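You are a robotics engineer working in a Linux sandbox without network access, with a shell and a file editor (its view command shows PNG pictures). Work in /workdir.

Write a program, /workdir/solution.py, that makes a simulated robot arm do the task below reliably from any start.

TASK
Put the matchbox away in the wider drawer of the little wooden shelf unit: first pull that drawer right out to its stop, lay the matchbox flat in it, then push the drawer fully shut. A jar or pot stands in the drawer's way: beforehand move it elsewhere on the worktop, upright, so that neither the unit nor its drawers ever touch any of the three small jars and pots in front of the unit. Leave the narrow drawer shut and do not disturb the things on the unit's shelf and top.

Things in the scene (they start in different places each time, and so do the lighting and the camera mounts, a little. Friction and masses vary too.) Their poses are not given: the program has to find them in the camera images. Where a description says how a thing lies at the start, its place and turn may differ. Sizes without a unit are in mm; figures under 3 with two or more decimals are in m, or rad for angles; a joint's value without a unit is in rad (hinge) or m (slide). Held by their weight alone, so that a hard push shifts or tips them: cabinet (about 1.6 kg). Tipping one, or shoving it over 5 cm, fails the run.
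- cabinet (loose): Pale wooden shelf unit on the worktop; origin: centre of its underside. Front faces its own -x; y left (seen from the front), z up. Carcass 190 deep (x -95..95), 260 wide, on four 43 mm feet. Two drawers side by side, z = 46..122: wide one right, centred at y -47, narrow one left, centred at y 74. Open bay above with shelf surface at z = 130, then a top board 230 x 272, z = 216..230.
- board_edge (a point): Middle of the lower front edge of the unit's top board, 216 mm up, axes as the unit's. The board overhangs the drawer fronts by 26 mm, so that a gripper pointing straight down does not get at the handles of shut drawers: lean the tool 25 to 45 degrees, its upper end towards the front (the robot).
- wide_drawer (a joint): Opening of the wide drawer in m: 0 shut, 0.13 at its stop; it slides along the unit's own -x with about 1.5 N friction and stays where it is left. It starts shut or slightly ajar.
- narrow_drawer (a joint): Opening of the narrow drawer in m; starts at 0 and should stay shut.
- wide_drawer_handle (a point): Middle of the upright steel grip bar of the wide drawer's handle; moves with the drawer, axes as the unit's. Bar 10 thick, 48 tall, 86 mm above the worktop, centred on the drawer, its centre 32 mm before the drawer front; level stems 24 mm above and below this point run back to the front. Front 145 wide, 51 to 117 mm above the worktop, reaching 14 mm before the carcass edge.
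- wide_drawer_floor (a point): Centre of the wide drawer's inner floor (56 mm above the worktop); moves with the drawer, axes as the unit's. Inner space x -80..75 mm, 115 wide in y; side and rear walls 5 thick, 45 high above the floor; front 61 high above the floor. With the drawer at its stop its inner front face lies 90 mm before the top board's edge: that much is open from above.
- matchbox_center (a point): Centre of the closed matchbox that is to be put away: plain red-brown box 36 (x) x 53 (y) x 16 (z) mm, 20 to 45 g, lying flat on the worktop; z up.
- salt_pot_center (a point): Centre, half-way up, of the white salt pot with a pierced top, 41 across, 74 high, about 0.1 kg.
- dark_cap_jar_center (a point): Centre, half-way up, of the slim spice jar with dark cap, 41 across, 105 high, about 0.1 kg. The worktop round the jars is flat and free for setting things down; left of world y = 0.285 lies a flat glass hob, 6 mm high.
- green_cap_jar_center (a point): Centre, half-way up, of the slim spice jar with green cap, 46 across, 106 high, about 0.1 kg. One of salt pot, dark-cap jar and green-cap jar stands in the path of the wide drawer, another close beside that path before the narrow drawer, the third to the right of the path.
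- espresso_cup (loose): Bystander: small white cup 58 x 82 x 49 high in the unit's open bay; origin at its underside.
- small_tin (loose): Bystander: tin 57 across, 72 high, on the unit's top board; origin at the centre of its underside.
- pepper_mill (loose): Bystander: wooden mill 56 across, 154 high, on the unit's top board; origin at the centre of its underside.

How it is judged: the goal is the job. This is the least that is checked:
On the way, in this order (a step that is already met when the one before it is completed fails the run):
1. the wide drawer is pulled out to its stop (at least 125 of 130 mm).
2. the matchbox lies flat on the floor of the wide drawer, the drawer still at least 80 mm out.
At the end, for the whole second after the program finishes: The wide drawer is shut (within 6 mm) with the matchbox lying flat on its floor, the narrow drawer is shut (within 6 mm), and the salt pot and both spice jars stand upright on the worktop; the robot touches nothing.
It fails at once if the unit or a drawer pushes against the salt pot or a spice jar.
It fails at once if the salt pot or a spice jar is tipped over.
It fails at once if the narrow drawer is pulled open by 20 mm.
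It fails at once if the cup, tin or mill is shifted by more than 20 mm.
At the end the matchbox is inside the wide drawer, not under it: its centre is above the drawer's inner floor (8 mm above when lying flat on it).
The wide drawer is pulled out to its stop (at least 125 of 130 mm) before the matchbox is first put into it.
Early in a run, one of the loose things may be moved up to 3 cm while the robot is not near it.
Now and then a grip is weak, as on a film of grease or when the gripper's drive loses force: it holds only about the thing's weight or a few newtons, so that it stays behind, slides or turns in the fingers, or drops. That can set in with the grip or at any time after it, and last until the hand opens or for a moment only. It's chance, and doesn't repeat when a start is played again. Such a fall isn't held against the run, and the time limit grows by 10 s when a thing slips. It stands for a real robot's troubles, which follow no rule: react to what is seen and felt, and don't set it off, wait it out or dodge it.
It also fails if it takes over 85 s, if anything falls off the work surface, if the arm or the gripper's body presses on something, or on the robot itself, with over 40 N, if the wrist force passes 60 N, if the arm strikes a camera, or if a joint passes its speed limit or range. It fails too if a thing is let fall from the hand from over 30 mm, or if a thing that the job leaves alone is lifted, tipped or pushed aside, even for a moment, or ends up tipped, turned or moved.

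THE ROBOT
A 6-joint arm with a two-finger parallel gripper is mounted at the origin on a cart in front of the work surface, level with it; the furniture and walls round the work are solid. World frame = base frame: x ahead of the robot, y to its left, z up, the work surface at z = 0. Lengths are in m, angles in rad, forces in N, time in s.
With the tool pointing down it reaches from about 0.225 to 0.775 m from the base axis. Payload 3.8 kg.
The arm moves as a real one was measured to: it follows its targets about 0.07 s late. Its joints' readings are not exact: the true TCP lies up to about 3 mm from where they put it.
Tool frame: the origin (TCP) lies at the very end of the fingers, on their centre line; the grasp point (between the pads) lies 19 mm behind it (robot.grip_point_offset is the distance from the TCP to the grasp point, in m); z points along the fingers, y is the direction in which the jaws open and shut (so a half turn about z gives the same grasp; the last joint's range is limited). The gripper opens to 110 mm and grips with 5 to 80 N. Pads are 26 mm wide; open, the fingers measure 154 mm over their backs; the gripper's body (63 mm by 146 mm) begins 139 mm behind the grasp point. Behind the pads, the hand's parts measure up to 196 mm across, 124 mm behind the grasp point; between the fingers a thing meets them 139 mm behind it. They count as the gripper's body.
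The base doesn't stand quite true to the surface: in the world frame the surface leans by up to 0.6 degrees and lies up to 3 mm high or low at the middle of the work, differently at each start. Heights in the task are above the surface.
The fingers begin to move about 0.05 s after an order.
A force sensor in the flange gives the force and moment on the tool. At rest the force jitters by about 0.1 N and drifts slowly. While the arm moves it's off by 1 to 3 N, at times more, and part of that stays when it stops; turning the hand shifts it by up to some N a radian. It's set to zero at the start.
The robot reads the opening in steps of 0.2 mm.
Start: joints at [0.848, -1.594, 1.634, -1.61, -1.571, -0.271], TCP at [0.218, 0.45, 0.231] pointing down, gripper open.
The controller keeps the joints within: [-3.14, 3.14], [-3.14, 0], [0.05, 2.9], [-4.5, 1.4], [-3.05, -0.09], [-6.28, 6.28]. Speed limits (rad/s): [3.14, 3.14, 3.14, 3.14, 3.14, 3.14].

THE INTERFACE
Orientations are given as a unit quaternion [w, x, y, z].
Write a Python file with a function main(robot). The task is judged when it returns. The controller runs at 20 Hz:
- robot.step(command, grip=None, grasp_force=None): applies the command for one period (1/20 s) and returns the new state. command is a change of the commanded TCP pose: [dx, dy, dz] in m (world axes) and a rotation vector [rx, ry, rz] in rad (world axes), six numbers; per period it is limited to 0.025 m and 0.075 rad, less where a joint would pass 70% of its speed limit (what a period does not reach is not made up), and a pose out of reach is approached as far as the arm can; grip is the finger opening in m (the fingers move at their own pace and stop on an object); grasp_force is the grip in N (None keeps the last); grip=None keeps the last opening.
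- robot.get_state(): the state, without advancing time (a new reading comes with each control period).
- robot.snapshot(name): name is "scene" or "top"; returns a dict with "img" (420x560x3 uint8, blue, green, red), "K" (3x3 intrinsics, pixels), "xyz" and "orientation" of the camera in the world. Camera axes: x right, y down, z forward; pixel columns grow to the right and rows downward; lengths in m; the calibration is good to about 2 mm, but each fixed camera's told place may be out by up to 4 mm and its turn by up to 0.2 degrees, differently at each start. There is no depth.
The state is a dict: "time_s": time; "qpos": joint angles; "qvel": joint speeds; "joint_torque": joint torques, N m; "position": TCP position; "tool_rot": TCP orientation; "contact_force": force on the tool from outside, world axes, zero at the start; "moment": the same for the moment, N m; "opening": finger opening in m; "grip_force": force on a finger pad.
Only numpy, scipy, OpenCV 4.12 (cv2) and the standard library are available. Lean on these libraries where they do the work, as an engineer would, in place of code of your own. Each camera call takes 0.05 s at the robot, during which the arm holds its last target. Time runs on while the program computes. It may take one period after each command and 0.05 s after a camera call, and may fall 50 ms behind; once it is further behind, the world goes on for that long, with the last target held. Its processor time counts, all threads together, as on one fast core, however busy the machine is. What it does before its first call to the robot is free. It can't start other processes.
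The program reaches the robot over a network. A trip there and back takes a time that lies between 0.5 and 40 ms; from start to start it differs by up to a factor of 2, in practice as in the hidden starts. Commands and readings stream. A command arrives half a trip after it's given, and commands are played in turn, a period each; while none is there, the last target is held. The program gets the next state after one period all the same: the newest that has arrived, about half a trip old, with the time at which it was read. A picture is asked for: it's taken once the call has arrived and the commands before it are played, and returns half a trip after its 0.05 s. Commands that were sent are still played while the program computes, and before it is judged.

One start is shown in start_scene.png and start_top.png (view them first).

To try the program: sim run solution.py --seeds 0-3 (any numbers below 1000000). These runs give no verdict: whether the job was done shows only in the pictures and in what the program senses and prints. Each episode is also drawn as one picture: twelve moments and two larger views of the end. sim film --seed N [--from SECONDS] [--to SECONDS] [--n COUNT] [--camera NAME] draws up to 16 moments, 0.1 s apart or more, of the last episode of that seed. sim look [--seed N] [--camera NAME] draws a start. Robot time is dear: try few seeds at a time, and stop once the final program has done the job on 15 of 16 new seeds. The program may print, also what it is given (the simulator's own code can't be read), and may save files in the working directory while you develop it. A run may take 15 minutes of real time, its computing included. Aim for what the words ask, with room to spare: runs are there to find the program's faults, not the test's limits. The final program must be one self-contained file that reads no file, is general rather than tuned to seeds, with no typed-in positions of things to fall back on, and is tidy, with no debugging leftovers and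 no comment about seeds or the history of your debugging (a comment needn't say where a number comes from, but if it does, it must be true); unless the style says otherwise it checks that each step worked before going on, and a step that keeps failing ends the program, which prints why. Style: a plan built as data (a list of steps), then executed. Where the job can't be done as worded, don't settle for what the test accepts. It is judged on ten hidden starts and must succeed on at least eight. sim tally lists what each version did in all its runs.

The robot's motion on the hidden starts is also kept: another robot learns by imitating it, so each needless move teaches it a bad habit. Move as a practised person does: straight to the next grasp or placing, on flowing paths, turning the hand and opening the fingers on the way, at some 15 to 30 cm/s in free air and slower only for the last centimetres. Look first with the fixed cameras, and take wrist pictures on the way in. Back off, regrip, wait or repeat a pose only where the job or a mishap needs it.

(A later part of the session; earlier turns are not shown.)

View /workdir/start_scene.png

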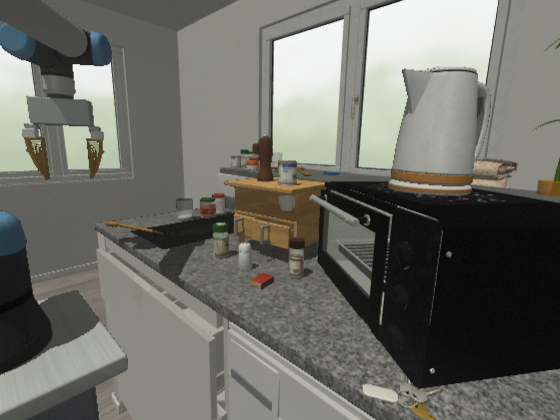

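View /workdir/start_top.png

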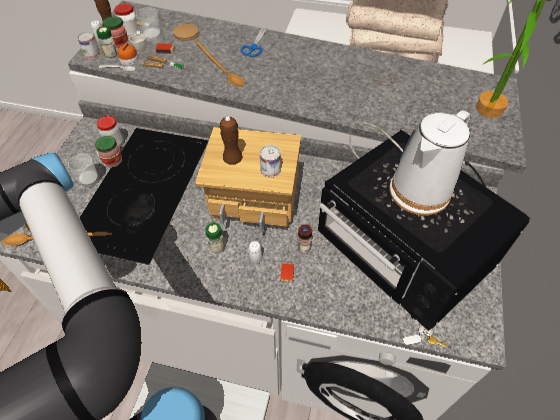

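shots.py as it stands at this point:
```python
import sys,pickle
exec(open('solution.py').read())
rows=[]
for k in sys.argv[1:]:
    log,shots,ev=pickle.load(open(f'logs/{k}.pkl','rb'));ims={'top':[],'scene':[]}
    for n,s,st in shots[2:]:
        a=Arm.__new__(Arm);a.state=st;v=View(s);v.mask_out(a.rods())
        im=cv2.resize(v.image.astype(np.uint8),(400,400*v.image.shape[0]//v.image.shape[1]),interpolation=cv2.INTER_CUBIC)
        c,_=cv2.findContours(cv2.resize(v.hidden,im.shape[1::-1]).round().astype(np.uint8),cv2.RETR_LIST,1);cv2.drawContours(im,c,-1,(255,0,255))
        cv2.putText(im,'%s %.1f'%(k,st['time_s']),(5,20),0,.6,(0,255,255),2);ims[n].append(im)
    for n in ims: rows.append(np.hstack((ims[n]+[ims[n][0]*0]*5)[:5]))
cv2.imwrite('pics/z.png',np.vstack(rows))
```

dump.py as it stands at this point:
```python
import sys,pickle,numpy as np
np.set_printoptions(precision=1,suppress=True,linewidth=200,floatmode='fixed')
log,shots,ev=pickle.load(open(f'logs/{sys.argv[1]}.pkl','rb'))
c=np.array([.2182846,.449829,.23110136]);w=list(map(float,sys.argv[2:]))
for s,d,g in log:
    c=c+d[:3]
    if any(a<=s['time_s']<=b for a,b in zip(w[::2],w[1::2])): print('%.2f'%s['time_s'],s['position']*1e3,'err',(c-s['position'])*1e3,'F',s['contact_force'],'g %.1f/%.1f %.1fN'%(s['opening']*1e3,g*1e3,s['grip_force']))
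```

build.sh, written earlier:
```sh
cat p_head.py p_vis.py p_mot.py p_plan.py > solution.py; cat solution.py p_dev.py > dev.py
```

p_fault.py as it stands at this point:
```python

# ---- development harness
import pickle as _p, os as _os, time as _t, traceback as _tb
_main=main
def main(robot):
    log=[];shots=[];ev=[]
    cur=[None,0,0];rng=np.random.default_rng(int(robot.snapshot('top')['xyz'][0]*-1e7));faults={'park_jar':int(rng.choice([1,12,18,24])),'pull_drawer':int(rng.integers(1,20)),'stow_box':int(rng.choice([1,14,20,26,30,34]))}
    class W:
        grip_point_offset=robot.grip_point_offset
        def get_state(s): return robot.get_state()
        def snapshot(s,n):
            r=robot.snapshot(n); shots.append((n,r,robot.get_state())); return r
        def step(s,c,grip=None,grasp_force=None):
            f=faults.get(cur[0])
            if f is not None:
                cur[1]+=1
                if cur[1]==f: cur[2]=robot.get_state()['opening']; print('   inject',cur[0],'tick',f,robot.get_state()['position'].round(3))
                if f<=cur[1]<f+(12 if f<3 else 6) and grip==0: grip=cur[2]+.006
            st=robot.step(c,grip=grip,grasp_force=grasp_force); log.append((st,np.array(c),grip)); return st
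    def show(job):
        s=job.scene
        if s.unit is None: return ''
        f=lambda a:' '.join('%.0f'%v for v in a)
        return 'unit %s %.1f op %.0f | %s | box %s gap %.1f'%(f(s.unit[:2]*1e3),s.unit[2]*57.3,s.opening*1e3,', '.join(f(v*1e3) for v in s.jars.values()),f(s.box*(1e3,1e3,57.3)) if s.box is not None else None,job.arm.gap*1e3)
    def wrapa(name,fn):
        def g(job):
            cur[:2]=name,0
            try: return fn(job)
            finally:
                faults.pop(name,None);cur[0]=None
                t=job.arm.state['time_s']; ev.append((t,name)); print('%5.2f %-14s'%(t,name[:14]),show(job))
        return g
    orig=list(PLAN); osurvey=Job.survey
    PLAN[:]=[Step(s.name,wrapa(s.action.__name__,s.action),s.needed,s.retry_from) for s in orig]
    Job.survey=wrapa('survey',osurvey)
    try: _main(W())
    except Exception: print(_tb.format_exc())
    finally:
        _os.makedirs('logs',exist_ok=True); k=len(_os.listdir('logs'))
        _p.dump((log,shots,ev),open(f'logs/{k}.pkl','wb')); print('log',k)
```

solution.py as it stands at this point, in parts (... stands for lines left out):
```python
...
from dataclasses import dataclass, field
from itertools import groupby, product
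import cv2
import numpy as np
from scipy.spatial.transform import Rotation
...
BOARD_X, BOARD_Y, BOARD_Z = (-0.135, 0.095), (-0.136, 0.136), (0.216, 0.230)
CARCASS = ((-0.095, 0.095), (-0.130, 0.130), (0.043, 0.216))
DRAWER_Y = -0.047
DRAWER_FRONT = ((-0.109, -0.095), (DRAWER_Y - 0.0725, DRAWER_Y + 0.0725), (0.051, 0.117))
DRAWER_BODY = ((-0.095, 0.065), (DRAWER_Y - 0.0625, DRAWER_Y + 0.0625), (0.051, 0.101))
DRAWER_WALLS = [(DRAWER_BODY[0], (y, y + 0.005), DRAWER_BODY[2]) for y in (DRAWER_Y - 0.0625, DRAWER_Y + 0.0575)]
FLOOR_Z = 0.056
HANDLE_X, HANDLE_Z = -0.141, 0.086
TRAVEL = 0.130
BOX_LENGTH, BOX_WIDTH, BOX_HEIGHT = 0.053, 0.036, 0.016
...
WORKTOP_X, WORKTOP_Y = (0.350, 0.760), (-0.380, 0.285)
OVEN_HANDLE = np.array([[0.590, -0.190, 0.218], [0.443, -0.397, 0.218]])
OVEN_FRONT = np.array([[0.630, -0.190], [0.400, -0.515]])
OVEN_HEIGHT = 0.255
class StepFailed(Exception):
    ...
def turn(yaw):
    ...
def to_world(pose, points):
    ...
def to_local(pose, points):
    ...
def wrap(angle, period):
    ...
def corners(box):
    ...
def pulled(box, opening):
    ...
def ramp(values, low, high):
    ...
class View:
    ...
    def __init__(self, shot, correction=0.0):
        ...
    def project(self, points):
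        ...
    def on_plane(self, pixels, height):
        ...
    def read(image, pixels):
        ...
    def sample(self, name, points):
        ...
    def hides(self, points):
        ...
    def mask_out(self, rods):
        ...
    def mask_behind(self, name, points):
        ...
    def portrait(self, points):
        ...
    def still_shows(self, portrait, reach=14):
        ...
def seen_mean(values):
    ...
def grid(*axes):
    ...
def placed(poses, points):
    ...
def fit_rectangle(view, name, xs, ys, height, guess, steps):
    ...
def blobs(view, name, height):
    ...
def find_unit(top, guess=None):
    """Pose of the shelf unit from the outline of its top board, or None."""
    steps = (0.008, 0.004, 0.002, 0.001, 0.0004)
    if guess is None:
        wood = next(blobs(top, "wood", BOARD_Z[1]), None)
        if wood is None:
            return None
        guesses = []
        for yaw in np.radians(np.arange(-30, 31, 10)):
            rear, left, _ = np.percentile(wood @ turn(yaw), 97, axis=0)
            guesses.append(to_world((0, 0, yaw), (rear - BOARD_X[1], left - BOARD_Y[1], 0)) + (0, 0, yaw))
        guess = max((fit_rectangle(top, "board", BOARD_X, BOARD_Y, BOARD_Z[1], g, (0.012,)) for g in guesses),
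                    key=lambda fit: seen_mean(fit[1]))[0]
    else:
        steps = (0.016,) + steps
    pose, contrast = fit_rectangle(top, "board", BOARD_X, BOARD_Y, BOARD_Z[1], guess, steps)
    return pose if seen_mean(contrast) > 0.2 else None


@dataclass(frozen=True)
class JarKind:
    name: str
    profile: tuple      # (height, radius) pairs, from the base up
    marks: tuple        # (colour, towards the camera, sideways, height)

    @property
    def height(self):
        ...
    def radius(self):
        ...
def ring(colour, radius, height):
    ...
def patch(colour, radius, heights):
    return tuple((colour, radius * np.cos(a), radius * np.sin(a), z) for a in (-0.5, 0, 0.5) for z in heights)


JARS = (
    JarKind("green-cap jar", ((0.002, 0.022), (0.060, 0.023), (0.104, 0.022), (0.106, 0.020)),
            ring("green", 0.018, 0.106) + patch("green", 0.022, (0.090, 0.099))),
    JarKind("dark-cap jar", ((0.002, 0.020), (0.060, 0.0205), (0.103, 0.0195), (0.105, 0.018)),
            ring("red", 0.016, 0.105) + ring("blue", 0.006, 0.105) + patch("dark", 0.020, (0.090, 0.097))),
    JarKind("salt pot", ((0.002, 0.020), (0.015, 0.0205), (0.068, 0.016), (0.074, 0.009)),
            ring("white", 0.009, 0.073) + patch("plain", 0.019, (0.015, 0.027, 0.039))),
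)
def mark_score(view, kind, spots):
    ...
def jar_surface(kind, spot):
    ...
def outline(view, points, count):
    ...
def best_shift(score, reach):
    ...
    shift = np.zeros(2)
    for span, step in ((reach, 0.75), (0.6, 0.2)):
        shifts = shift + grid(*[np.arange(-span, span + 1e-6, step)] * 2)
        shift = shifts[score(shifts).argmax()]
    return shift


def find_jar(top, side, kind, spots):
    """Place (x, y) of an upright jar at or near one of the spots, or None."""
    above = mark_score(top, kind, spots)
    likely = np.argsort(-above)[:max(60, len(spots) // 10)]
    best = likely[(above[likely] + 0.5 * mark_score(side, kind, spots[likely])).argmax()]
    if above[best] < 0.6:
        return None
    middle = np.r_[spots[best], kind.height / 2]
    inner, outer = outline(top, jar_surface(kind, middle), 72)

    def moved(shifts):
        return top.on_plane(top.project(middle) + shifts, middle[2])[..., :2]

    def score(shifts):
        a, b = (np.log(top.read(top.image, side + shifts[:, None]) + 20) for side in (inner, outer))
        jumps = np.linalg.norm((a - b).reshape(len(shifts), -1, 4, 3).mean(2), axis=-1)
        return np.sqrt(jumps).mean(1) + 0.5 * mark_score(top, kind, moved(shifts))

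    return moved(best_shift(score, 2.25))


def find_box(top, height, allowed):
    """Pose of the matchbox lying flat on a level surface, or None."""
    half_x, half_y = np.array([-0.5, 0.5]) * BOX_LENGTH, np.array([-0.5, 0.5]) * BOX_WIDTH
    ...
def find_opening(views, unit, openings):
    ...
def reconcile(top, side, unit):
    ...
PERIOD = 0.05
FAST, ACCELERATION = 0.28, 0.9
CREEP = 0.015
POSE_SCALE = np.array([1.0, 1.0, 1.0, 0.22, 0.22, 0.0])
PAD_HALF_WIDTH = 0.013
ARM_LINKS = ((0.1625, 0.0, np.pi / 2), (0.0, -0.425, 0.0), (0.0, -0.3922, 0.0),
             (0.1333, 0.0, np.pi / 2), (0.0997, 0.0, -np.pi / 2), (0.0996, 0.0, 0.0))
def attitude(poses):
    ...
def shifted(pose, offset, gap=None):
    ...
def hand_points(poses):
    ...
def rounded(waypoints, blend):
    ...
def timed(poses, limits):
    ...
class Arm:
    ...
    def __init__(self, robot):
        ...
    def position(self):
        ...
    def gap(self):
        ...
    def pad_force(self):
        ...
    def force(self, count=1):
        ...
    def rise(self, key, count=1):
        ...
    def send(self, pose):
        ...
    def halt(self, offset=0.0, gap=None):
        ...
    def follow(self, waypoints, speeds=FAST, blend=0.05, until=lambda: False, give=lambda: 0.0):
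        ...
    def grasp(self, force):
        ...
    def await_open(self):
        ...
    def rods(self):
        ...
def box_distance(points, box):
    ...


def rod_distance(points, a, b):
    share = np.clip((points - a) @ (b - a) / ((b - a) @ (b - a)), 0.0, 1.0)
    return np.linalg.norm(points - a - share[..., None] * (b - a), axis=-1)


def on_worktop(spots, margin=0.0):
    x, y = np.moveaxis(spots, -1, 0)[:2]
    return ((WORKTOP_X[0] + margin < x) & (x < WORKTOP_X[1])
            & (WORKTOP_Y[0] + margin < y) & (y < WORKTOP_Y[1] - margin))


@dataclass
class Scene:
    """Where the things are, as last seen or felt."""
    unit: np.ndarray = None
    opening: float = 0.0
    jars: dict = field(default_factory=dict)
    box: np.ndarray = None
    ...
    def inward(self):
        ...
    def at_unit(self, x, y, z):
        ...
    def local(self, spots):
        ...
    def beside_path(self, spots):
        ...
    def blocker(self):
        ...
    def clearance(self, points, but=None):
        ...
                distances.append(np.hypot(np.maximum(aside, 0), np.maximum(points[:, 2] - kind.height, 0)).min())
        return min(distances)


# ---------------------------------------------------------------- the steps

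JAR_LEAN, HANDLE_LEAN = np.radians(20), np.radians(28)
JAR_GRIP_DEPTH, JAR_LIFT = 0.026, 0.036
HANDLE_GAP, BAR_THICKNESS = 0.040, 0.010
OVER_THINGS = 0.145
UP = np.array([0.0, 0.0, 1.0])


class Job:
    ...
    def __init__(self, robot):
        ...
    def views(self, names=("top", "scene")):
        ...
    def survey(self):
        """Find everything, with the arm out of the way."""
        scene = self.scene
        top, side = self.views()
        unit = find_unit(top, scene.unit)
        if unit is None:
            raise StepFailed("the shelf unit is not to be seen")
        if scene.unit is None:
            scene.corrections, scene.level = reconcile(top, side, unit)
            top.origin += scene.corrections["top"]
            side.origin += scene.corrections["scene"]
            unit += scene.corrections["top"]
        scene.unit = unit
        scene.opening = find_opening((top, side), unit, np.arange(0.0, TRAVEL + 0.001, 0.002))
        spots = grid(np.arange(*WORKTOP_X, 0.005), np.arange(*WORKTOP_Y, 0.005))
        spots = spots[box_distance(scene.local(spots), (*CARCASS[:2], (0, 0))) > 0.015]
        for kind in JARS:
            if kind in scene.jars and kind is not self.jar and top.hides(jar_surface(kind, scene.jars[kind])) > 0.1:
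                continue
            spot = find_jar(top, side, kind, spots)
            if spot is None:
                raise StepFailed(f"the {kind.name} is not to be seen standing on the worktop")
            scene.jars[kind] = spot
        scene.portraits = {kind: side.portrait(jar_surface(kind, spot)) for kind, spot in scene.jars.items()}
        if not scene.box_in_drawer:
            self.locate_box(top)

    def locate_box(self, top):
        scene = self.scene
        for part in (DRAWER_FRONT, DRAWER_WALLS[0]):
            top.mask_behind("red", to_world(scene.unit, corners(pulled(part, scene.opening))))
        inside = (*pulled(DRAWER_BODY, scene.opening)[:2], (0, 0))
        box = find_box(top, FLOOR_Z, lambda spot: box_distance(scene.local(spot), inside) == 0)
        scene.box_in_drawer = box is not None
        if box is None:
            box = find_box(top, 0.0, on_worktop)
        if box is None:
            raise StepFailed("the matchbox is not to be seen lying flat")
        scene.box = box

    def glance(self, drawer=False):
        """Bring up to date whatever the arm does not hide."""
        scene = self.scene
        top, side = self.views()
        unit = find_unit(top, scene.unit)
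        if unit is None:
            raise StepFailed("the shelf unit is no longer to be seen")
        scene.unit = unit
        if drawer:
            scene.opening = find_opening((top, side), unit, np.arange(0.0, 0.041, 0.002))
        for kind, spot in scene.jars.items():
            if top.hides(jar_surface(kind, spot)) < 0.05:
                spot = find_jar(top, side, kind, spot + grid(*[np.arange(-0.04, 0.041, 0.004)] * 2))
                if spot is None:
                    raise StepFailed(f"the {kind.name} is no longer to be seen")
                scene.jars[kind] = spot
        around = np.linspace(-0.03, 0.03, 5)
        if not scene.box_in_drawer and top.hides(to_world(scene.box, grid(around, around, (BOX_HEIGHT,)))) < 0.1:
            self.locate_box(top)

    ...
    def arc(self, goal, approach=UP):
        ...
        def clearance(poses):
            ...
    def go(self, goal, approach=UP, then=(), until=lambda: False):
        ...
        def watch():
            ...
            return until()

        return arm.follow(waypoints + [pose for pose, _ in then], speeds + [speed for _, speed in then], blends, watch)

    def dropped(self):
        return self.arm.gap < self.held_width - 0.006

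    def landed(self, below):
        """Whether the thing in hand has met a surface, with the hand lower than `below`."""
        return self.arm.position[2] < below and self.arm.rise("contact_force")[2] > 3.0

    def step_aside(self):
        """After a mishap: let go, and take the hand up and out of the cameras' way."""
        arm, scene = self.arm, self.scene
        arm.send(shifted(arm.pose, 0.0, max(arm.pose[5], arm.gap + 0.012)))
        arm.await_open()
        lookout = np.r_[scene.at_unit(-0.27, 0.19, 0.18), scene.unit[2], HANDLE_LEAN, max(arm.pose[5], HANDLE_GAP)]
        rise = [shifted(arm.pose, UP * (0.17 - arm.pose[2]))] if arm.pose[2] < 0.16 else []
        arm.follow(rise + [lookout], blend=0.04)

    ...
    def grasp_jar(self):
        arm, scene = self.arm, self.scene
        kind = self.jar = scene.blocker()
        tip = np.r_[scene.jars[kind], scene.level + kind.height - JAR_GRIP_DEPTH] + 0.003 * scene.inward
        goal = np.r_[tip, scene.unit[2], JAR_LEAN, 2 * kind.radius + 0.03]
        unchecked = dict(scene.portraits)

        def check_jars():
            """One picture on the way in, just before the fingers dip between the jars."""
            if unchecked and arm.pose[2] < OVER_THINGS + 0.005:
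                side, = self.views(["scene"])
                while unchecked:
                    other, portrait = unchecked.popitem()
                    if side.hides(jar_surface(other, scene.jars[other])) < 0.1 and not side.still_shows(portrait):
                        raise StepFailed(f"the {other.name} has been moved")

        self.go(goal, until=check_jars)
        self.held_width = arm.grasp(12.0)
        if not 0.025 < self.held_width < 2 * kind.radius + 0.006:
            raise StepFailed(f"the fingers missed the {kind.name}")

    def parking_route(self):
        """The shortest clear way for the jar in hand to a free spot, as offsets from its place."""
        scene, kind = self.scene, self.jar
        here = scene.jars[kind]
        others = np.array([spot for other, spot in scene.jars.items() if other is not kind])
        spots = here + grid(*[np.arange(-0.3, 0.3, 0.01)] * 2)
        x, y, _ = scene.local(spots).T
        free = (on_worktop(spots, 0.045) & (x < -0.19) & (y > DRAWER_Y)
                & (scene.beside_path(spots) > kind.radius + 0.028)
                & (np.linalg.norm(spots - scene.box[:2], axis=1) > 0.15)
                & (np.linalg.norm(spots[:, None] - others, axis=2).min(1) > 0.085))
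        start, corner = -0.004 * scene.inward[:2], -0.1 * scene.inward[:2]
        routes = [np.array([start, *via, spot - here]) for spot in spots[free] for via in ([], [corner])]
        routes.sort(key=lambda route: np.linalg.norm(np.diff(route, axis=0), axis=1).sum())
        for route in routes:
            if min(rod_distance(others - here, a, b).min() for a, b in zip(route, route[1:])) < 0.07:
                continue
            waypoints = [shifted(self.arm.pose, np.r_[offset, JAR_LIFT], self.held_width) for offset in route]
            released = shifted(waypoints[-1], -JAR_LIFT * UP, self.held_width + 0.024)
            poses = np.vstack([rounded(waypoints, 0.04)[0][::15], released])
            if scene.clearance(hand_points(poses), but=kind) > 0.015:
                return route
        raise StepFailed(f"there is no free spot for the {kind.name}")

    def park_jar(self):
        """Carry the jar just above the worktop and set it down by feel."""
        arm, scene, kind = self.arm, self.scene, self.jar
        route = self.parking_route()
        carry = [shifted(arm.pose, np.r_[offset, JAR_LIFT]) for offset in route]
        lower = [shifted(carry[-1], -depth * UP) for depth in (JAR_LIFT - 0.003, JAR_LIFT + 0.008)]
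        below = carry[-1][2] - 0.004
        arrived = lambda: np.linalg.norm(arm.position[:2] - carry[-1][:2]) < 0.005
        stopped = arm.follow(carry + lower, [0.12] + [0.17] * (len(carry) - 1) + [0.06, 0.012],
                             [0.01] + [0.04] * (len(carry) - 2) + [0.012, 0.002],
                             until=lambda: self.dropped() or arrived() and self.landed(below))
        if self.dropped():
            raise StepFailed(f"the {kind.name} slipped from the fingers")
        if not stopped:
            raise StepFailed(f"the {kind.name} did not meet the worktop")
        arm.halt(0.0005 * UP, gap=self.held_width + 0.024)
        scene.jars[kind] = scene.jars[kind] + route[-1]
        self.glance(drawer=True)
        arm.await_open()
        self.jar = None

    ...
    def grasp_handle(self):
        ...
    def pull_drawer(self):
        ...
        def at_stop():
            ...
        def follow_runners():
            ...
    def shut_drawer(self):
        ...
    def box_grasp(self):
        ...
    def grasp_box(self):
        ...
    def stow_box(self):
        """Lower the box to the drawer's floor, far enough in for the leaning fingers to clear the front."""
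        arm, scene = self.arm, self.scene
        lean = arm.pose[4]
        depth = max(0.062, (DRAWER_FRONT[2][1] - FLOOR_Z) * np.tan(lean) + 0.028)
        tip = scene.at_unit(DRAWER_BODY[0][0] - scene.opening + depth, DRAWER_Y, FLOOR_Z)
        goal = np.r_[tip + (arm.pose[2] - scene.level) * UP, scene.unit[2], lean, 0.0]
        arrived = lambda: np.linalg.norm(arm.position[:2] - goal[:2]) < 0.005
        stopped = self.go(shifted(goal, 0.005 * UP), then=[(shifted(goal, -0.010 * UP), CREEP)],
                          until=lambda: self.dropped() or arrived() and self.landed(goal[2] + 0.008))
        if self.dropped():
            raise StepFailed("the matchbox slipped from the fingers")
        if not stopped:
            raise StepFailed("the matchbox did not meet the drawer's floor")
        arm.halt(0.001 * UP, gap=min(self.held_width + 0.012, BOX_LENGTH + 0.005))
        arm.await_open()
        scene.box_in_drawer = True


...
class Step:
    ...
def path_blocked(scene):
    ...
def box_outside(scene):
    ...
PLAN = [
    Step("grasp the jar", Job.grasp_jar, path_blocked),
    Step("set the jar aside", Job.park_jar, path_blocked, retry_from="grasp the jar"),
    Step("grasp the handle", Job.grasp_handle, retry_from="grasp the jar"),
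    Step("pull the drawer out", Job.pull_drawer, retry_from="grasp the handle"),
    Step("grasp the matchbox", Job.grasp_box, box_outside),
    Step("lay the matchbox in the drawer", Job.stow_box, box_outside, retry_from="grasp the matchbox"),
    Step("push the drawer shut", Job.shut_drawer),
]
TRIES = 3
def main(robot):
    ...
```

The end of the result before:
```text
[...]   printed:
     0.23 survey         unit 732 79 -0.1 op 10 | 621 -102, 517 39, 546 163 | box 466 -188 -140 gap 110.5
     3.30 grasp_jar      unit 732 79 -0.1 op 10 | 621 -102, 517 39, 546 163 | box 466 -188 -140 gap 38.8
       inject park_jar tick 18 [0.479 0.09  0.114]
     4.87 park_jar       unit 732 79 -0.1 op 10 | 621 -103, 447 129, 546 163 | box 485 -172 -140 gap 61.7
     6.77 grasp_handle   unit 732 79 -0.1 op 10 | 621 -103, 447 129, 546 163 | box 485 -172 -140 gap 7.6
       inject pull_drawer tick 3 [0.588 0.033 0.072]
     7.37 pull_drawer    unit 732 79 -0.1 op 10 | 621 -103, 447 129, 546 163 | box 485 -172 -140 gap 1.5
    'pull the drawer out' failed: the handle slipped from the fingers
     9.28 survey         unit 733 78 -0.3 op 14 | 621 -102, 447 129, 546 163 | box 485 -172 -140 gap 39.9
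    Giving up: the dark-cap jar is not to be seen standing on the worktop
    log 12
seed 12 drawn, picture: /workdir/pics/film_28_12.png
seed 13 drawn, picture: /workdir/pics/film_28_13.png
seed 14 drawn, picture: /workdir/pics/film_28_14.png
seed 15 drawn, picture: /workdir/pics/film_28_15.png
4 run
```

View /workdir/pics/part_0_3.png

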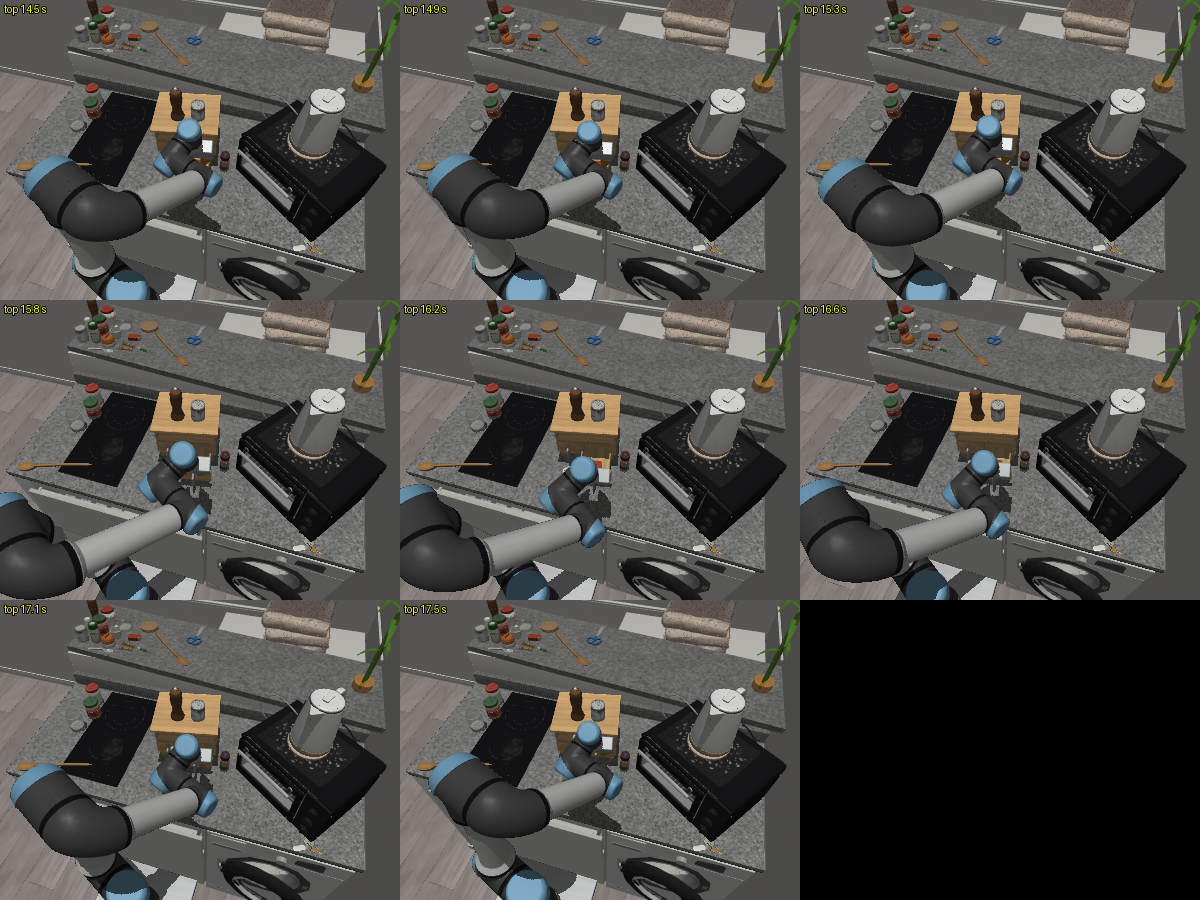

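```bash
cd /workdir; python3 shots.py 15 12; cp pics/z.png pics/z2.png; sim film --seed 15 --from 4.0 --to 5.5 --n 16;python3 dump.py 12 4.1 4.9; python3 dump.py 13 4.4 5.2; sim tally | tail -2
```

View /workdir/pics/z2.png

```text
picture: /workdir/pics/part_1_15.png
4.10 [483.5  83.4 114.4] err [-9.6 13.1  0.1] F [ 0.5 -1.9 -0.8] g 38.8/0.0 12.0N
4.15 [478.6  90.2 114.4] err [-9.6 13.1  0.1] F [ 0.9 -2.3  0.3] g 38.8/0.0 12.0N
4.20 [473.6  97.0 114.4] err [-9.6 13.1  0.1] F [-0.3 -1.6 -1.1] g 38.8/44.8 12.0N
4.25 [468.6 103.8 114.3] err [-9.5 13.1  0.1] F [ 1.4 -1.6 -0.8] g 40.3/44.8 1.3N
4.30 [463.7 110.6 114.4] err [-8.7 11.9 -0.5] F [-0.1 -2.8  2.1] g 43.2/44.8 0.0N
4.35 [459.1 117.0 114.4] err [-6.6  8.8 -2.5] F [ 0.5 -2.7  1.8] g 44.2/44.8 0.0N
4.40 [455.4 122.2 113.6] err [-4.0  5.1 -4.2] F [ 0.9 -2.2  2.9] g 44.5/44.8 0.0N
4.45 [452.9 125.6 111.8] err [-2.2  2.6 -5.1] F [ 0.6 -1.5  1.5] g 44.7/44.8 0.0N
4.50 [451.6 127.3 109.3] err [-1.1  1.2 -5.6] F [ 0.5 -1.6  1.4] g 44.7/0.0 0.1N
4.55 [451.0 128.3 106.8] err [-0.6  0.2 -6.0] F [ 0.2 -0.0  7.7] g 43.2/0.0 3.5N
4.60 [451.1 128.8 104.3] err [-0.1 -0.5  2.9] F [ 1.2 -1.4  3.6] g 30.5/62.8 0.4N
4.82 [451.1 128.3 107.4] err [-0.1 -0.0 -0.1] F [ 0.9 -1.5  0.6] g 59.7/62.8 0.0N
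4.87 [451.1 128.3 107.3] err [-0.0 -0.0 -0.1] F [ 1.3 -1.5  0.4] g 61.7/62.8 0.0N
4.41 [497.2 134.0 114.8] err [-5.8  6.9 -2.6] F [-0.3  2.5 -1.0] g 38.9/0.0 12.0N
4.46 [493.6 138.4 113.7] err [-3.4  3.8 -3.9] F [-1.5  3.4  0.1] g 38.9/0.0 12.0N
4.51 [491.4 141.1 111.7] err [-1.7  1.9 -4.7] F [-0.8  2.1 -0.8] g 38.9/44.9 12.0N
4.56 [490.2 142.4 109.2] err [-0.8  0.8 -5.1] F [-0.8  1.6  0.3] g 41.1/44.9 0.0N
4.61 [489.7 143.0 106.4] err [-0.3  0.2 -5.2] F [-0.9  1.8 -0.1] g 43.6/44.9 0.0N
4.66 [489.5 143.3 103.5] err [-0.1 -0.1 -5.3] F [-0.6  1.6 -0.6] g 44.5/44.9 0.2N
4.71 [489.4 143.3 100.5] err [-0.0 -0.1 -5.3] F [ 0.4  1.8 -0.2] g 44.7/44.9 0.0N
4.76 [489.4 143.3  97.5] err [-0.0 -0.0 -5.3] F [ 0.4  2.5 -0.2] g 44.9/44.9 0.0N
4.81 [489.4 143.2  94.6] err [-0.0 -0.0 -5.3] F [-0.4  1.4 -0.4] g 44.9/0.0 0.0N
4.86 [489.4 143.2  91.6] err [-0.0 -0.0 -5.2] F [-0.7  0.9  0.3] g 41.9/0.0 0.0N
4.91 [490.3 143.3  89.7] err [-0.9 -0.1 -6.2] F [-2.8  1.7 20.5] g 38.4/0.0 12.0N
4.96 [491.0 143.3  87.7] err [-0.7 -0.0  2.4] F [-2.6  2.7 19.8] g 38.6/62.9 12.0N
5.17 [490.4 143.3  90.3] err [-0.0 -0.0  1.6] F [-0.3  1.8 -0.3] g 62.0/62.9 0.0N
version 6, fault.py: 4 runs, on seeds 12-15; peak wrist force 18 N, highest fall 88 mm, largest shift of a thing to be left alone 2 mm
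The program as it stands hasn't run.
```

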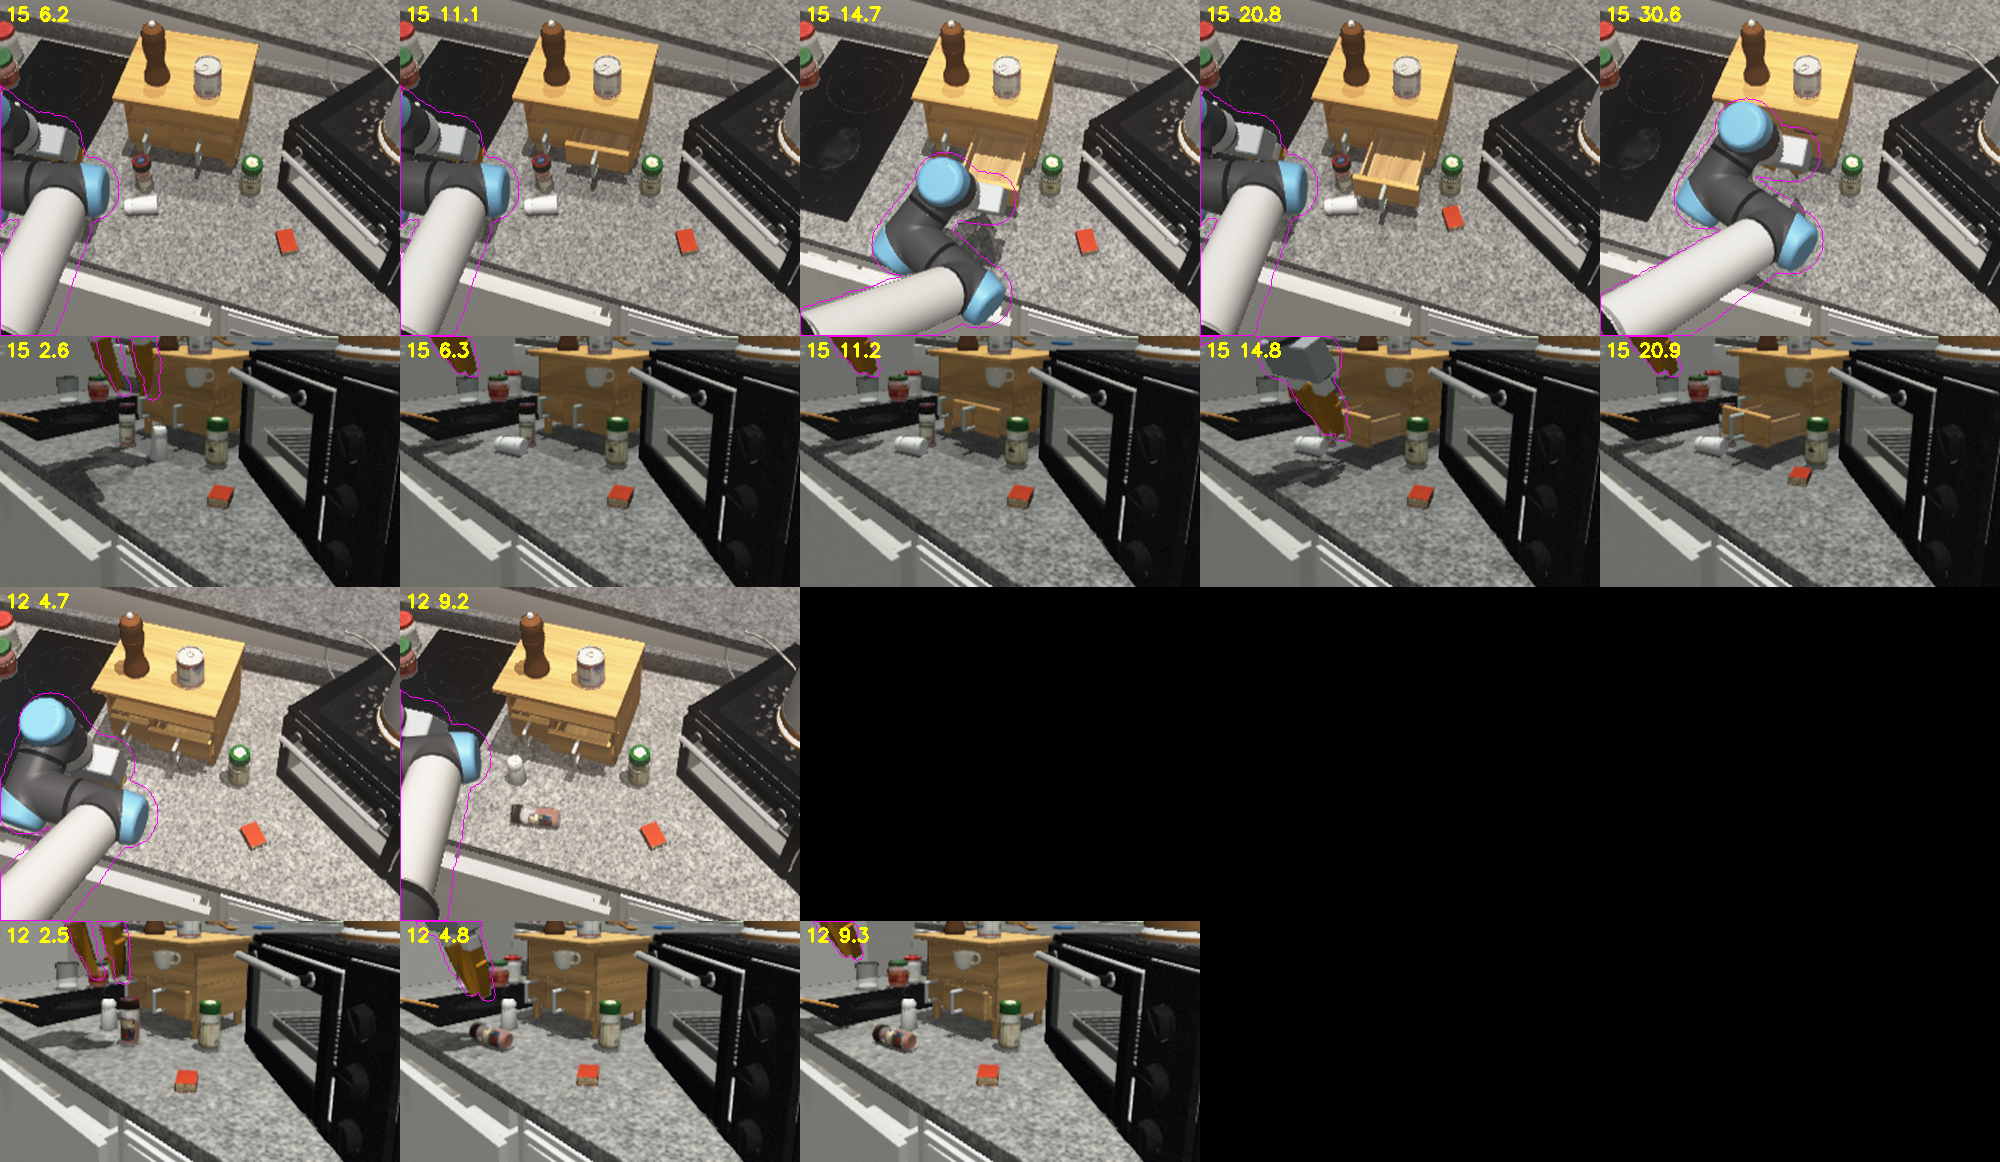

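```bash
cd /workdir; python3 - <<'E'
def rep(a,b):
    global s
    assert s.count(a)==1,(s.count(a),a)
    s=s.replace(a,b)
def between(a,b,new):
    global s
    i=s.index(a);j=s.index(b,i);s=s[:i]+new+s[j:]
s=open('p_vis.py').read()
rep('''    marks: tuple        # (colour, towards the camera, sideways, height)
''','''    marks: tuple        # (colour, towards the camera, sideways, height)
    sure_score: float   # score, over both cameras, from which it surely stands upright
''')
rep('(0.090, 0.099))),','(0.090, 0.099)), 0.8),')
rep('(0.090, 0.097))),','(0.090, 0.097)), 0.75),')
rep('(0.015, 0.027, 0.039))),','(0.015, 0.027, 0.039)), 1.1),')
between('def find_jar','    middle = np.r_[spots[best]','''def find_jar(top, side, kind, spots, least=0.6):
    """Place (x, y) of an upright jar at or near one of the spots, or None."""
    score = mark_score(top, kind, spots)
    likely = np.argsort(-score)[:max(60, len(spots) // 10)]
    score[likely] += 0.5 * mark_score(side, kind, spots[likely])
    best = score.argmax()
    if score[best] < least:
        return None
''')
rep('    def score(shifts):\n        a, b','    def fit(shifts):\n        a, b')
rep('best_shift(score, 2.25)','best_shift(fit, 2.25)')
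open('p_vis.py','w').write(s)

s=open('p_plan.py').read()
between('def on_worktop','@dataclass\nclass Scene','''def on_worktop(spots, margin=0.0):
    x, y = np.moveaxis(spots, -1, 0)
    oven_x = np.interp(y, OVEN_FRONT[::-1, 1], OVEN_FRONT[::-1, 0], right=np.inf)
    return ((WORKTOP_X[0] + margin < x) & (x < np.minimum(WORKTOP_X[1], oven_x - margin))
            & (WORKTOP_Y[0] + margin < y) & (y < WORKTOP_Y[1] - margin))


''')
rep('JAR_GRIP_DEPTH, JAR_LIFT = 0.026, 0.036','JAR_GRIP_HEIGHT, JAR_LIFT = 0.026, 0.008    # gripped and carried low, a jar that slips stays upright')
between('        spots = spots[box_distance','        scene.portraits =','''        spots = spots[on_worktop(spots) & (box_distance(scene.local(spots), (*CARCASS[:2], (0, 0))) > 0.015)]
        for kind in JARS:
            if kind in scene.jars and kind is not self.jar:
                self.track_jar(top, side, kind)
                continue
            spot = find_jar(top, side, kind, spots, kind.sure_score if kind is self.jar else 0.6)
            if spot is None:
                raise StepFailed(f"the {kind.name} is not to be seen standing on the worktop")
            scene.jars[kind] = spot
        self.jar = None
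''')
rep('''    def locate_box(self, top):''','''    def track_jar(self, top, side, kind):
        """Find a jar again near its last place, unless the arm hides it."""
        spot = self.scene.jars[kind]
        if top.hides(jar_surface(kind, spot)) < 0.05:
            spot = find_jar(top, side, kind, spot + grid(*[np.arange(-0.04, 0.041, 0.004)] * 2))
            if spot is None:
                raise StepFailed(f"the {kind.name} is no longer to be seen standing")
            self.scene.jars[kind] = spot

    def locate_box(self, top):''')
between('        for kind, spot in scene.jars.items():\n            if top.hides','        around = ','''        for kind in JARS:
            self.track_jar(top, side, kind)
''')
rep('''        kind = self.jar = scene.blocker()
        tip = np.r_[scene.jars[kind], scene.level + kind.height - JAR_GRIP_DEPTH] + 0.003 * scene.inward
        goal = np.r_[tip, scene.unit[2], JAR_LEAN, 2 * kind.radius + 0.03]''','''        kind = scene.blocker()
        tip = np.r_[scene.jars[kind], scene.level + JAR_GRIP_HEIGHT] + 0.006 * scene.inward
        goal = np.r_[tip, scene.unit[2], JAR_LEAN, 2 * kind.radius + 0.026]''')
rep('''        self.go(goal, until=check_jars)
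''','''        self.go(goal, -attitude(goal).apply(UP), until=check_jars)
        self.jar = kind
''')
rep("start, corner = -0.004 * scene.inward[:2], -0.1 * scene.inward[:2]","start, corner = -0.002 * scene.inward[:2], -0.1 * scene.inward[:2]")
rep('''        for route in routes:
''','''        wanted = min(0.015, scene.clearance(hand_points(shifted(self.arm.pose, 0.0, self.held_width)), kind) - 0.003)
        for route in routes:
''')
rep("but=kind) > 0.015:","kind) > wanted:")
between('        lower = [shifted(carry','        arm.halt(0.0005','''        down = shifted(carry[-1], -(JAR_LIFT + 0.005) * UP)
        arm.follow([*carry, down], [0.08] + [0.15] * (len(carry) - 1) + [CREEP],
                   [0.004] + [0.04] * (len(carry) - 2) + [0.003],
                   until=lambda: self.dropped() or self.landed(down, JAR_LIFT + 0.005))
        if abs(arm.gap - self.held_width) > 0.006:
            raise StepFailed(f"the {kind.name} slipped from the fingers")
''')
between('    def landed(','    def step_aside','''    def landed(self, pose, within):
        """Whether the thing in hand has met a surface, with the hand straight above a pose and within a height."""
        offset = self.arm.position - pose[:3]
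        return np.linalg.norm(offset[:2]) < 0.003 and offset[2] < within and self.arm.rise("contact_force")[2] > 3.0

''')
rep("        arrived = lambda: np.linalg.norm(arm.position[:2] - goal[:2]) < 0.005\n","")
rep("arrived() and self.landed(goal[2] + 0.008)","self.landed(goal, 0.008)")
open('p_plan.py','w').write(s)

s=open('p_fault.py').read()
rep("[1,12,18,24]","[1,7,12,17]")
rep("(12 if f<3 else 6)","(30 if f<3 and cur[0]=='park_jar' else 12 if f<3 else 6)")
rep("cur[2]+.006","cur[2]+(.0035 if cur[0]=='park_jar' else .006)")
rep("'pull_drawer':int(rng.integers(1,20)),","")
rep("[1,14,20,26,30,34]","[1,24,28,30,32]")
open('p_fault.py','w').write(s)
E
sh build.sh; cat > t2.py <<'E'
import pickle
exec(open('solution.py').read())
for k in range(16):
    log,shots,ev=pickle.load(open(f'logs/{k}.pkl','rb'))
    for i in range(len(shots)-1):
        if shots[i][0]=='top' and (i==0 or (k in(15,12) and shots[i][2]['position'][1]>.2)):
            top,side=View(shots[i][1]),View(shots[i+1][1]);a=Arm.__new__(Arm);a.state=shots[i][2];top.mask_out(a.rods());side.mask_out(a.rods())
            u=find_unit(top);sc=Scene(unit=u)
            spots=grid(np.arange(*WORKTOP_X,.005),np.arange(*WORKTOP_Y,.005));spots=spots[on_worktop(spots)&(box_distance(sc.local(spots),(*CARCASS[:2],(0,0)))>.015)]
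            r=[]
            for kind in JARS:
                s=mark_score(top,kind,spots)+.5*mark_score(side,kind,spots);p=spots[s.argmax()];r.append('%.2f/%.2f'%(s.max(),s[np.linalg.norm(spots-p,axis=1)>.035].max()))
            print(k,i,r)
E
python3 t2.py; sim run fault.py --seeds 13-16
```

```text
0 0 ['1.32/0.52', '1.07/0.53', '1.40/0.82']
1 0 ['1.44/0.52', '1.01/0.56', '1.46/0.87']
2 0 ['1.25/0.52', '1.15/0.57', '1.44/0.88']
3 0 ['1.44/0.54', '1.17/0.60', '1.28/0.93']
4 0 ['1.31/0.54', '1.22/0.62', '1.20/0.82']
5 0 ['1.40/0.54', '1.08/0.55', '1.46/0.91']
6 0 ['1.31/0.54', '1.22/0.62', '1.20/0.82']
7 0 ['1.40/0.54', '1.08/0.55', '1.46/0.91']
8 0 ['1.33/0.51', '1.23/0.55', '1.27/0.84']
9 0 ['1.25/0.61', '1.08/0.55', '1.47/0.79']
10 0 ['1.39/0.53', '1.22/0.54', '1.46/0.86']
11 0 ['1.37/0.52', '1.13/0.58', '1.31/0.88']
12 0 ['0.97/0.49', '0.97/0.54', '1.32/0.86']
12 5 ['0.98/0.49', '0.47/0.47', '1.31/0.84']
13 0 ['1.37/0.52', '1.14/0.58', '1.31/0.91']
14 0 ['1.40/0.57', '1.15/0.49', '1.43/0.83']
15 0 ['1.25/0.53', '1.10/0.59', '1.47/0.77']
15 3 ['1.27/0.53', '1.11/0.50', '0.78/0.77']
15 5 ['1.27/0.53', '1.10/0.51', '0.77/0.76']
15 9 ['1.22/0.53', '0.92/0.53', '0.76/0.76']
seed 13: ran (17.93 s, 0.17 s of it while the program computed)
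  peaks (forces smoothed over 0.04 s; joint_speed as a share of its limit): {'wrist_N': 11.54, 'joint_speed': 0.27}
  printed:
     0.22 survey         unit 766 58 4.0 op 0 | 637 -123, 572 112, 574 -5 | box 527 -207 -153 gap 110.5
     3.73 grasp_jar      unit 766 58 4.0 op 0 | 637 -123, 572 112, 574 -5 | box 527 -207 -153 gap 35.6
       inject park_jar tick 7 [ 0.573 -0.     0.035]
     5.23 park_jar       unit 766 58 4.0 op 0 | 637 -123, 572 112, 474 85 | box 521 -234 -153 gap 58.6
     7.33 grasp_handle   unit 766 58 4.0 op 0 | 637 -123, 572 112, 474 85 | box 521 -234 -153 gap 6.8
     9.24 pull_drawer    unit 762 58 3.5 op 130 | 637 -123, 572 112, 474 85 | box 521 -234 -153 gap 38.3
    11.99 grasp_box      unit 762 58 3.5 op 130 | 637 -123, 572 112, 474 85 | box 521 -234 -153 gap 52.1
       inject stow_box tick 24 [ 0.558 -0.138  0.146]
    13.59 stow_box       unit 762 58 3.5 op 130 | 637 -123, 572 112, 474 85 | box 521 -234 -153 gap 41.1
    'lay the matchbox in the drawer' failed: the matchbox slipped from the fingers
    15.44 survey         unit 762 58 3.5 op 128 | 637 -123, 572 112, 485 87 | box 572 -93 73 gap 53.1
    15.44 grasp_box      unit 762 58 3.5 op 128 | 637 -123, 572 112, 485 87 | box 572 -93 73 gap 53.1
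    'grasp the matchbox' failed: the hand has no room to take the matchbox
    15.90 survey         unit 762 58 3.5 op 128 | 637 -123, 572 112, 485 87 | box 571 -93 73 gap 65.2
    15.90 grasp_box      unit 762 58 3.5 op 128 | 637 -123, 572 112, 485 87 | box 571 -93 73 gap 65.2
    'grasp the matchbox' failed: the hand has no room to take the matchbox
    16.36 survey         unit 762 58 3.5 op 128 | 637 -123, 572 112, 485 87 | box 572 -93 73 gap 77.2
    16.36 grasp_box      unit 762 58 3.5 op 128 | 637 -123, 572 112, 485 87 | box 572 -93 73 gap 77.2
    'grasp the matchbox' failed: the hand has no room to take the matchbox
    Giving up: 'grasp the matchbox' failed 3 times
    log 17
seed 14: ran (21.13 s, 0.09 s of it while the program computed)
  peaks (forces smoothed over 0.04 s; joint_speed as a share of its limit): {'wrist_N': 5.87, 'joint_speed': 0.32}
  printed:
     0.23 survey         unit 714 109 8.2 op 0 | 608 -75, 514 5, 494 162 | box 443 -199 133 gap 110.5
     3.59 grasp_jar      unit 714 109 8.2 op 0 | 608 -75, 514 5, 494 162 | box 443 -199 133 gap 39.1
       inject park_jar tick 7 [0.513 0.011 0.034]
     5.10 park_jar       unit 714 109 8.2 op 0 | 608 -75, 414 115, 494 162 | box 464 -204 133 gap 60.4
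     7.20 grasp_handle   unit 714 109 8.2 op 0 | 608 -75, 414 115, 494 162 | box 464 -204 133 gap 7.4
     8.96 pull_drawer    unit 713 110 7.8 op 130 | 608 -75, 414 115, 494 162 | box 464 -204 133 gap 38.4
    11.61 grasp_box      unit 713 110 7.8 op 130 | 608 -75, 414 115, 494 162 | box 464 -204 133 gap 35.5
       inject stow_box tick 32 [ 0.537 -0.02   0.145]
    13.61 stow_box       unit 713 110 7.8 op 130 | 608 -75, 414 115, 494 162 | box 464 -204 133 gap 24.4
    'lay the matchbox in the drawer' failed: the matchbox slipped from the fingers
    15.57 survey         unit 713 110 7.8 op 128 | 608 -75, 423 120, 494 162 | box 555 16 -157 gap 39.9
    19.82 shut_drawer    unit 714 110 7.8 op 2 | 608 -75, 423 120, 494 162 | box 555 16 -157 gap 39.9
    The matchbox is put away.
    log 16
seed 15: ran (24.92 s, 0.14 s of it while the program computed)
  peaks (forces smoothed over 0.04 s; joint_speed as a share of its limit): {'wrist_N': 6.32, 'joint_speed': 0.48}
  printed:
     0.23 survey         unit 732 79 -0.1 op 10 | 621 -102, 517 39, 546 163 | box 466 -188 -140 gap 110.5
     3.54 grasp_jar      unit 732 79 -0.1 op 10 | 621 -102, 517 39, 546 163 | box 466 -188 -140 gap 39.1
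       inject park_jar tick 12 [0.496 0.072 0.033]
     4.81 park_jar       unit 733 79 -0.4 op 8 | 621 -103, 447 129, 546 163 | box 485 -172 -140 gap 60.6
     6.96 grasp_handle   unit 733 79 -0.4 op 8 | 621 -103, 447 129, 546 163 | box 485 -172 -140 gap 7.6
     8.52 pull_drawer    unit 732 79 -0.6 op 130 | 621 -103, 447 129, 546 163 | box 485 -172 -140 gap 38.1
    10.97 grasp_box      unit 732 79 -0.6 op 130 | 621 -103, 447 129, 546 163 | box 485 -172 -140 gap 35.3
       inject stow_box tick 1 [ 0.488 -0.169  0.005]
    11.72 stow_box       unit 732 79 -0.6 op 130 | 621 -103, 447 129, 546 163 | box 485 -172 -140 gap 27.1
    'lay the matchbox in the drawer' failed: the matchbox slipped from the fingers
    14.03 survey         unit 732 79 -0.6 op 128 | 621 -102, 458 128, 548 162 | box 484 -171 -140 gap 39.9
    17.14 grasp_box      unit 732 79 -0.6 op 128 | 621 -102, 458 128, 548 162 | box 484 -171 -140 gap 35.3
    19.59 stow_box       unit 732 79 -0.6 op 128 | 621 -102, 458 128, 548 162 | box 484 -171 -140 gap 46.0
    23.61 shut_drawer    unit 732 79 -0.3 op 0 | 621 -103, 458 128, 548 162 | box 484 -171 -140 gap 39.9
    The matchbox is put away.
    log 18
seed 16: ran (25.6 s, 0.16 s of it while the program computed)
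  peaks (forces smoothed over 0.04 s; joint_speed as a share of its limit): {'wrist_N': 24.63, 'joint_speed': 0.52}
  printed:
     0.24 survey         unit 777 105 6.5 op 10 | 560 43, 580 147, 670 -77 | box 435 -322 159 gap 110.5
     3.56 grasp_jar      unit 777 105 6.5 op 10 | 560 43, 580 147, 670 -77 | box 435 -322 159 gap 44.1
       inject park_jar tick 12 [0.536 0.074 0.034]
     4.88 park_jar       unit 777 105 6.5 op 10 | 480 123, 580 147, 669 -77 | box 428 -339 159 gap 65.8
     7.08 grasp_handle   unit 777 105 6.5 op 10 | 480 123, 580 147, 669 -77 | box 428 -339 159 gap 7.4
     8.70 pull_drawer    unit 777 105 6.6 op 130 | 480 123, 580 147, 669 -77 | box 428 -339 159 gap 38.4
    11.70 grasp_box      unit 777 105 6.6 op 130 | 480 123, 580 147, 669 -77 | box 428 -339 159 gap 35.5
       inject stow_box tick 28 [ 0.519 -0.165  0.146]
    13.50 stow_box       unit 777 105 6.6 op 130 | 480 123, 580 147, 669 -77 | box 428 -339 159 gap 27.2
    'lay the matchbox in the drawer' failed: the matchbox slipped from the fingers
    15.43 survey         unit 777 105 6.6 op 128 | 480 123, 579 147, 669 -77 | box 548 -46 178 gap 39.9
    18.50 grasp_box      unit 777 105 6.6 op 128 | 480 123, 579 147, 669 -77 | box 548 -46 178 gap 52.6
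    20.85 stow_box       unit 777 105 6.6 op 128 | 480 123, 579 147, 669 -77 | box 548 -46 178 gap 52.5
    'lay the matchbox in the drawer' failed: the hand ran into something
    22.77 survey         unit 793 112 3.2 op 116 | 480 123, 578 149, 670 -78 | box 653 50 107 gap 64.5
    22.77 grasp_box      unit 793 112 3.2 op 116 | 480 123, 578 149, 670 -78 | box 653 50 107 gap 64.5
    'grasp the matchbox' failed: the hand has no room to take the matchbox
    23.59 survey         unit 793 112 3.2 op 116 | 496 122, 578 149, 670 -77 | box 653 50 107 gap 76.6
    23.59 grasp_box      unit 793 112 3.2 op 116 | 496 122, 578 149, 670 -77 | box 653 50 107 gap 76.6
    'grasp the matchbox' failed: the hand has no room to take the matchbox
    24.02 survey         unit 793 112 3.2 op 116 | 496 122, 578 149, 670 -77 | box 653 50 107 gap 88.6
    24.02 grasp_box      unit 793 112 3.2 op 116 | 496 122, 578 149, 670 -77 | box 653 50 107 gap 88.6
    'grasp the matchbox' failed: the hand has no room to take the matchbox
    Giving up: 'grasp the matchbox' failed 3 times
    log 19
seed 13 drawn, picture: /workdir/pics/film_32_13.png
seed 14 drawn, picture: /workdir/pics/film_32_14.png
seed 15 drawn, picture: /workdir/pics/film_32_15.png
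seed 16 drawn, picture: /workdir/pics/film_32_16.png
4 run
```

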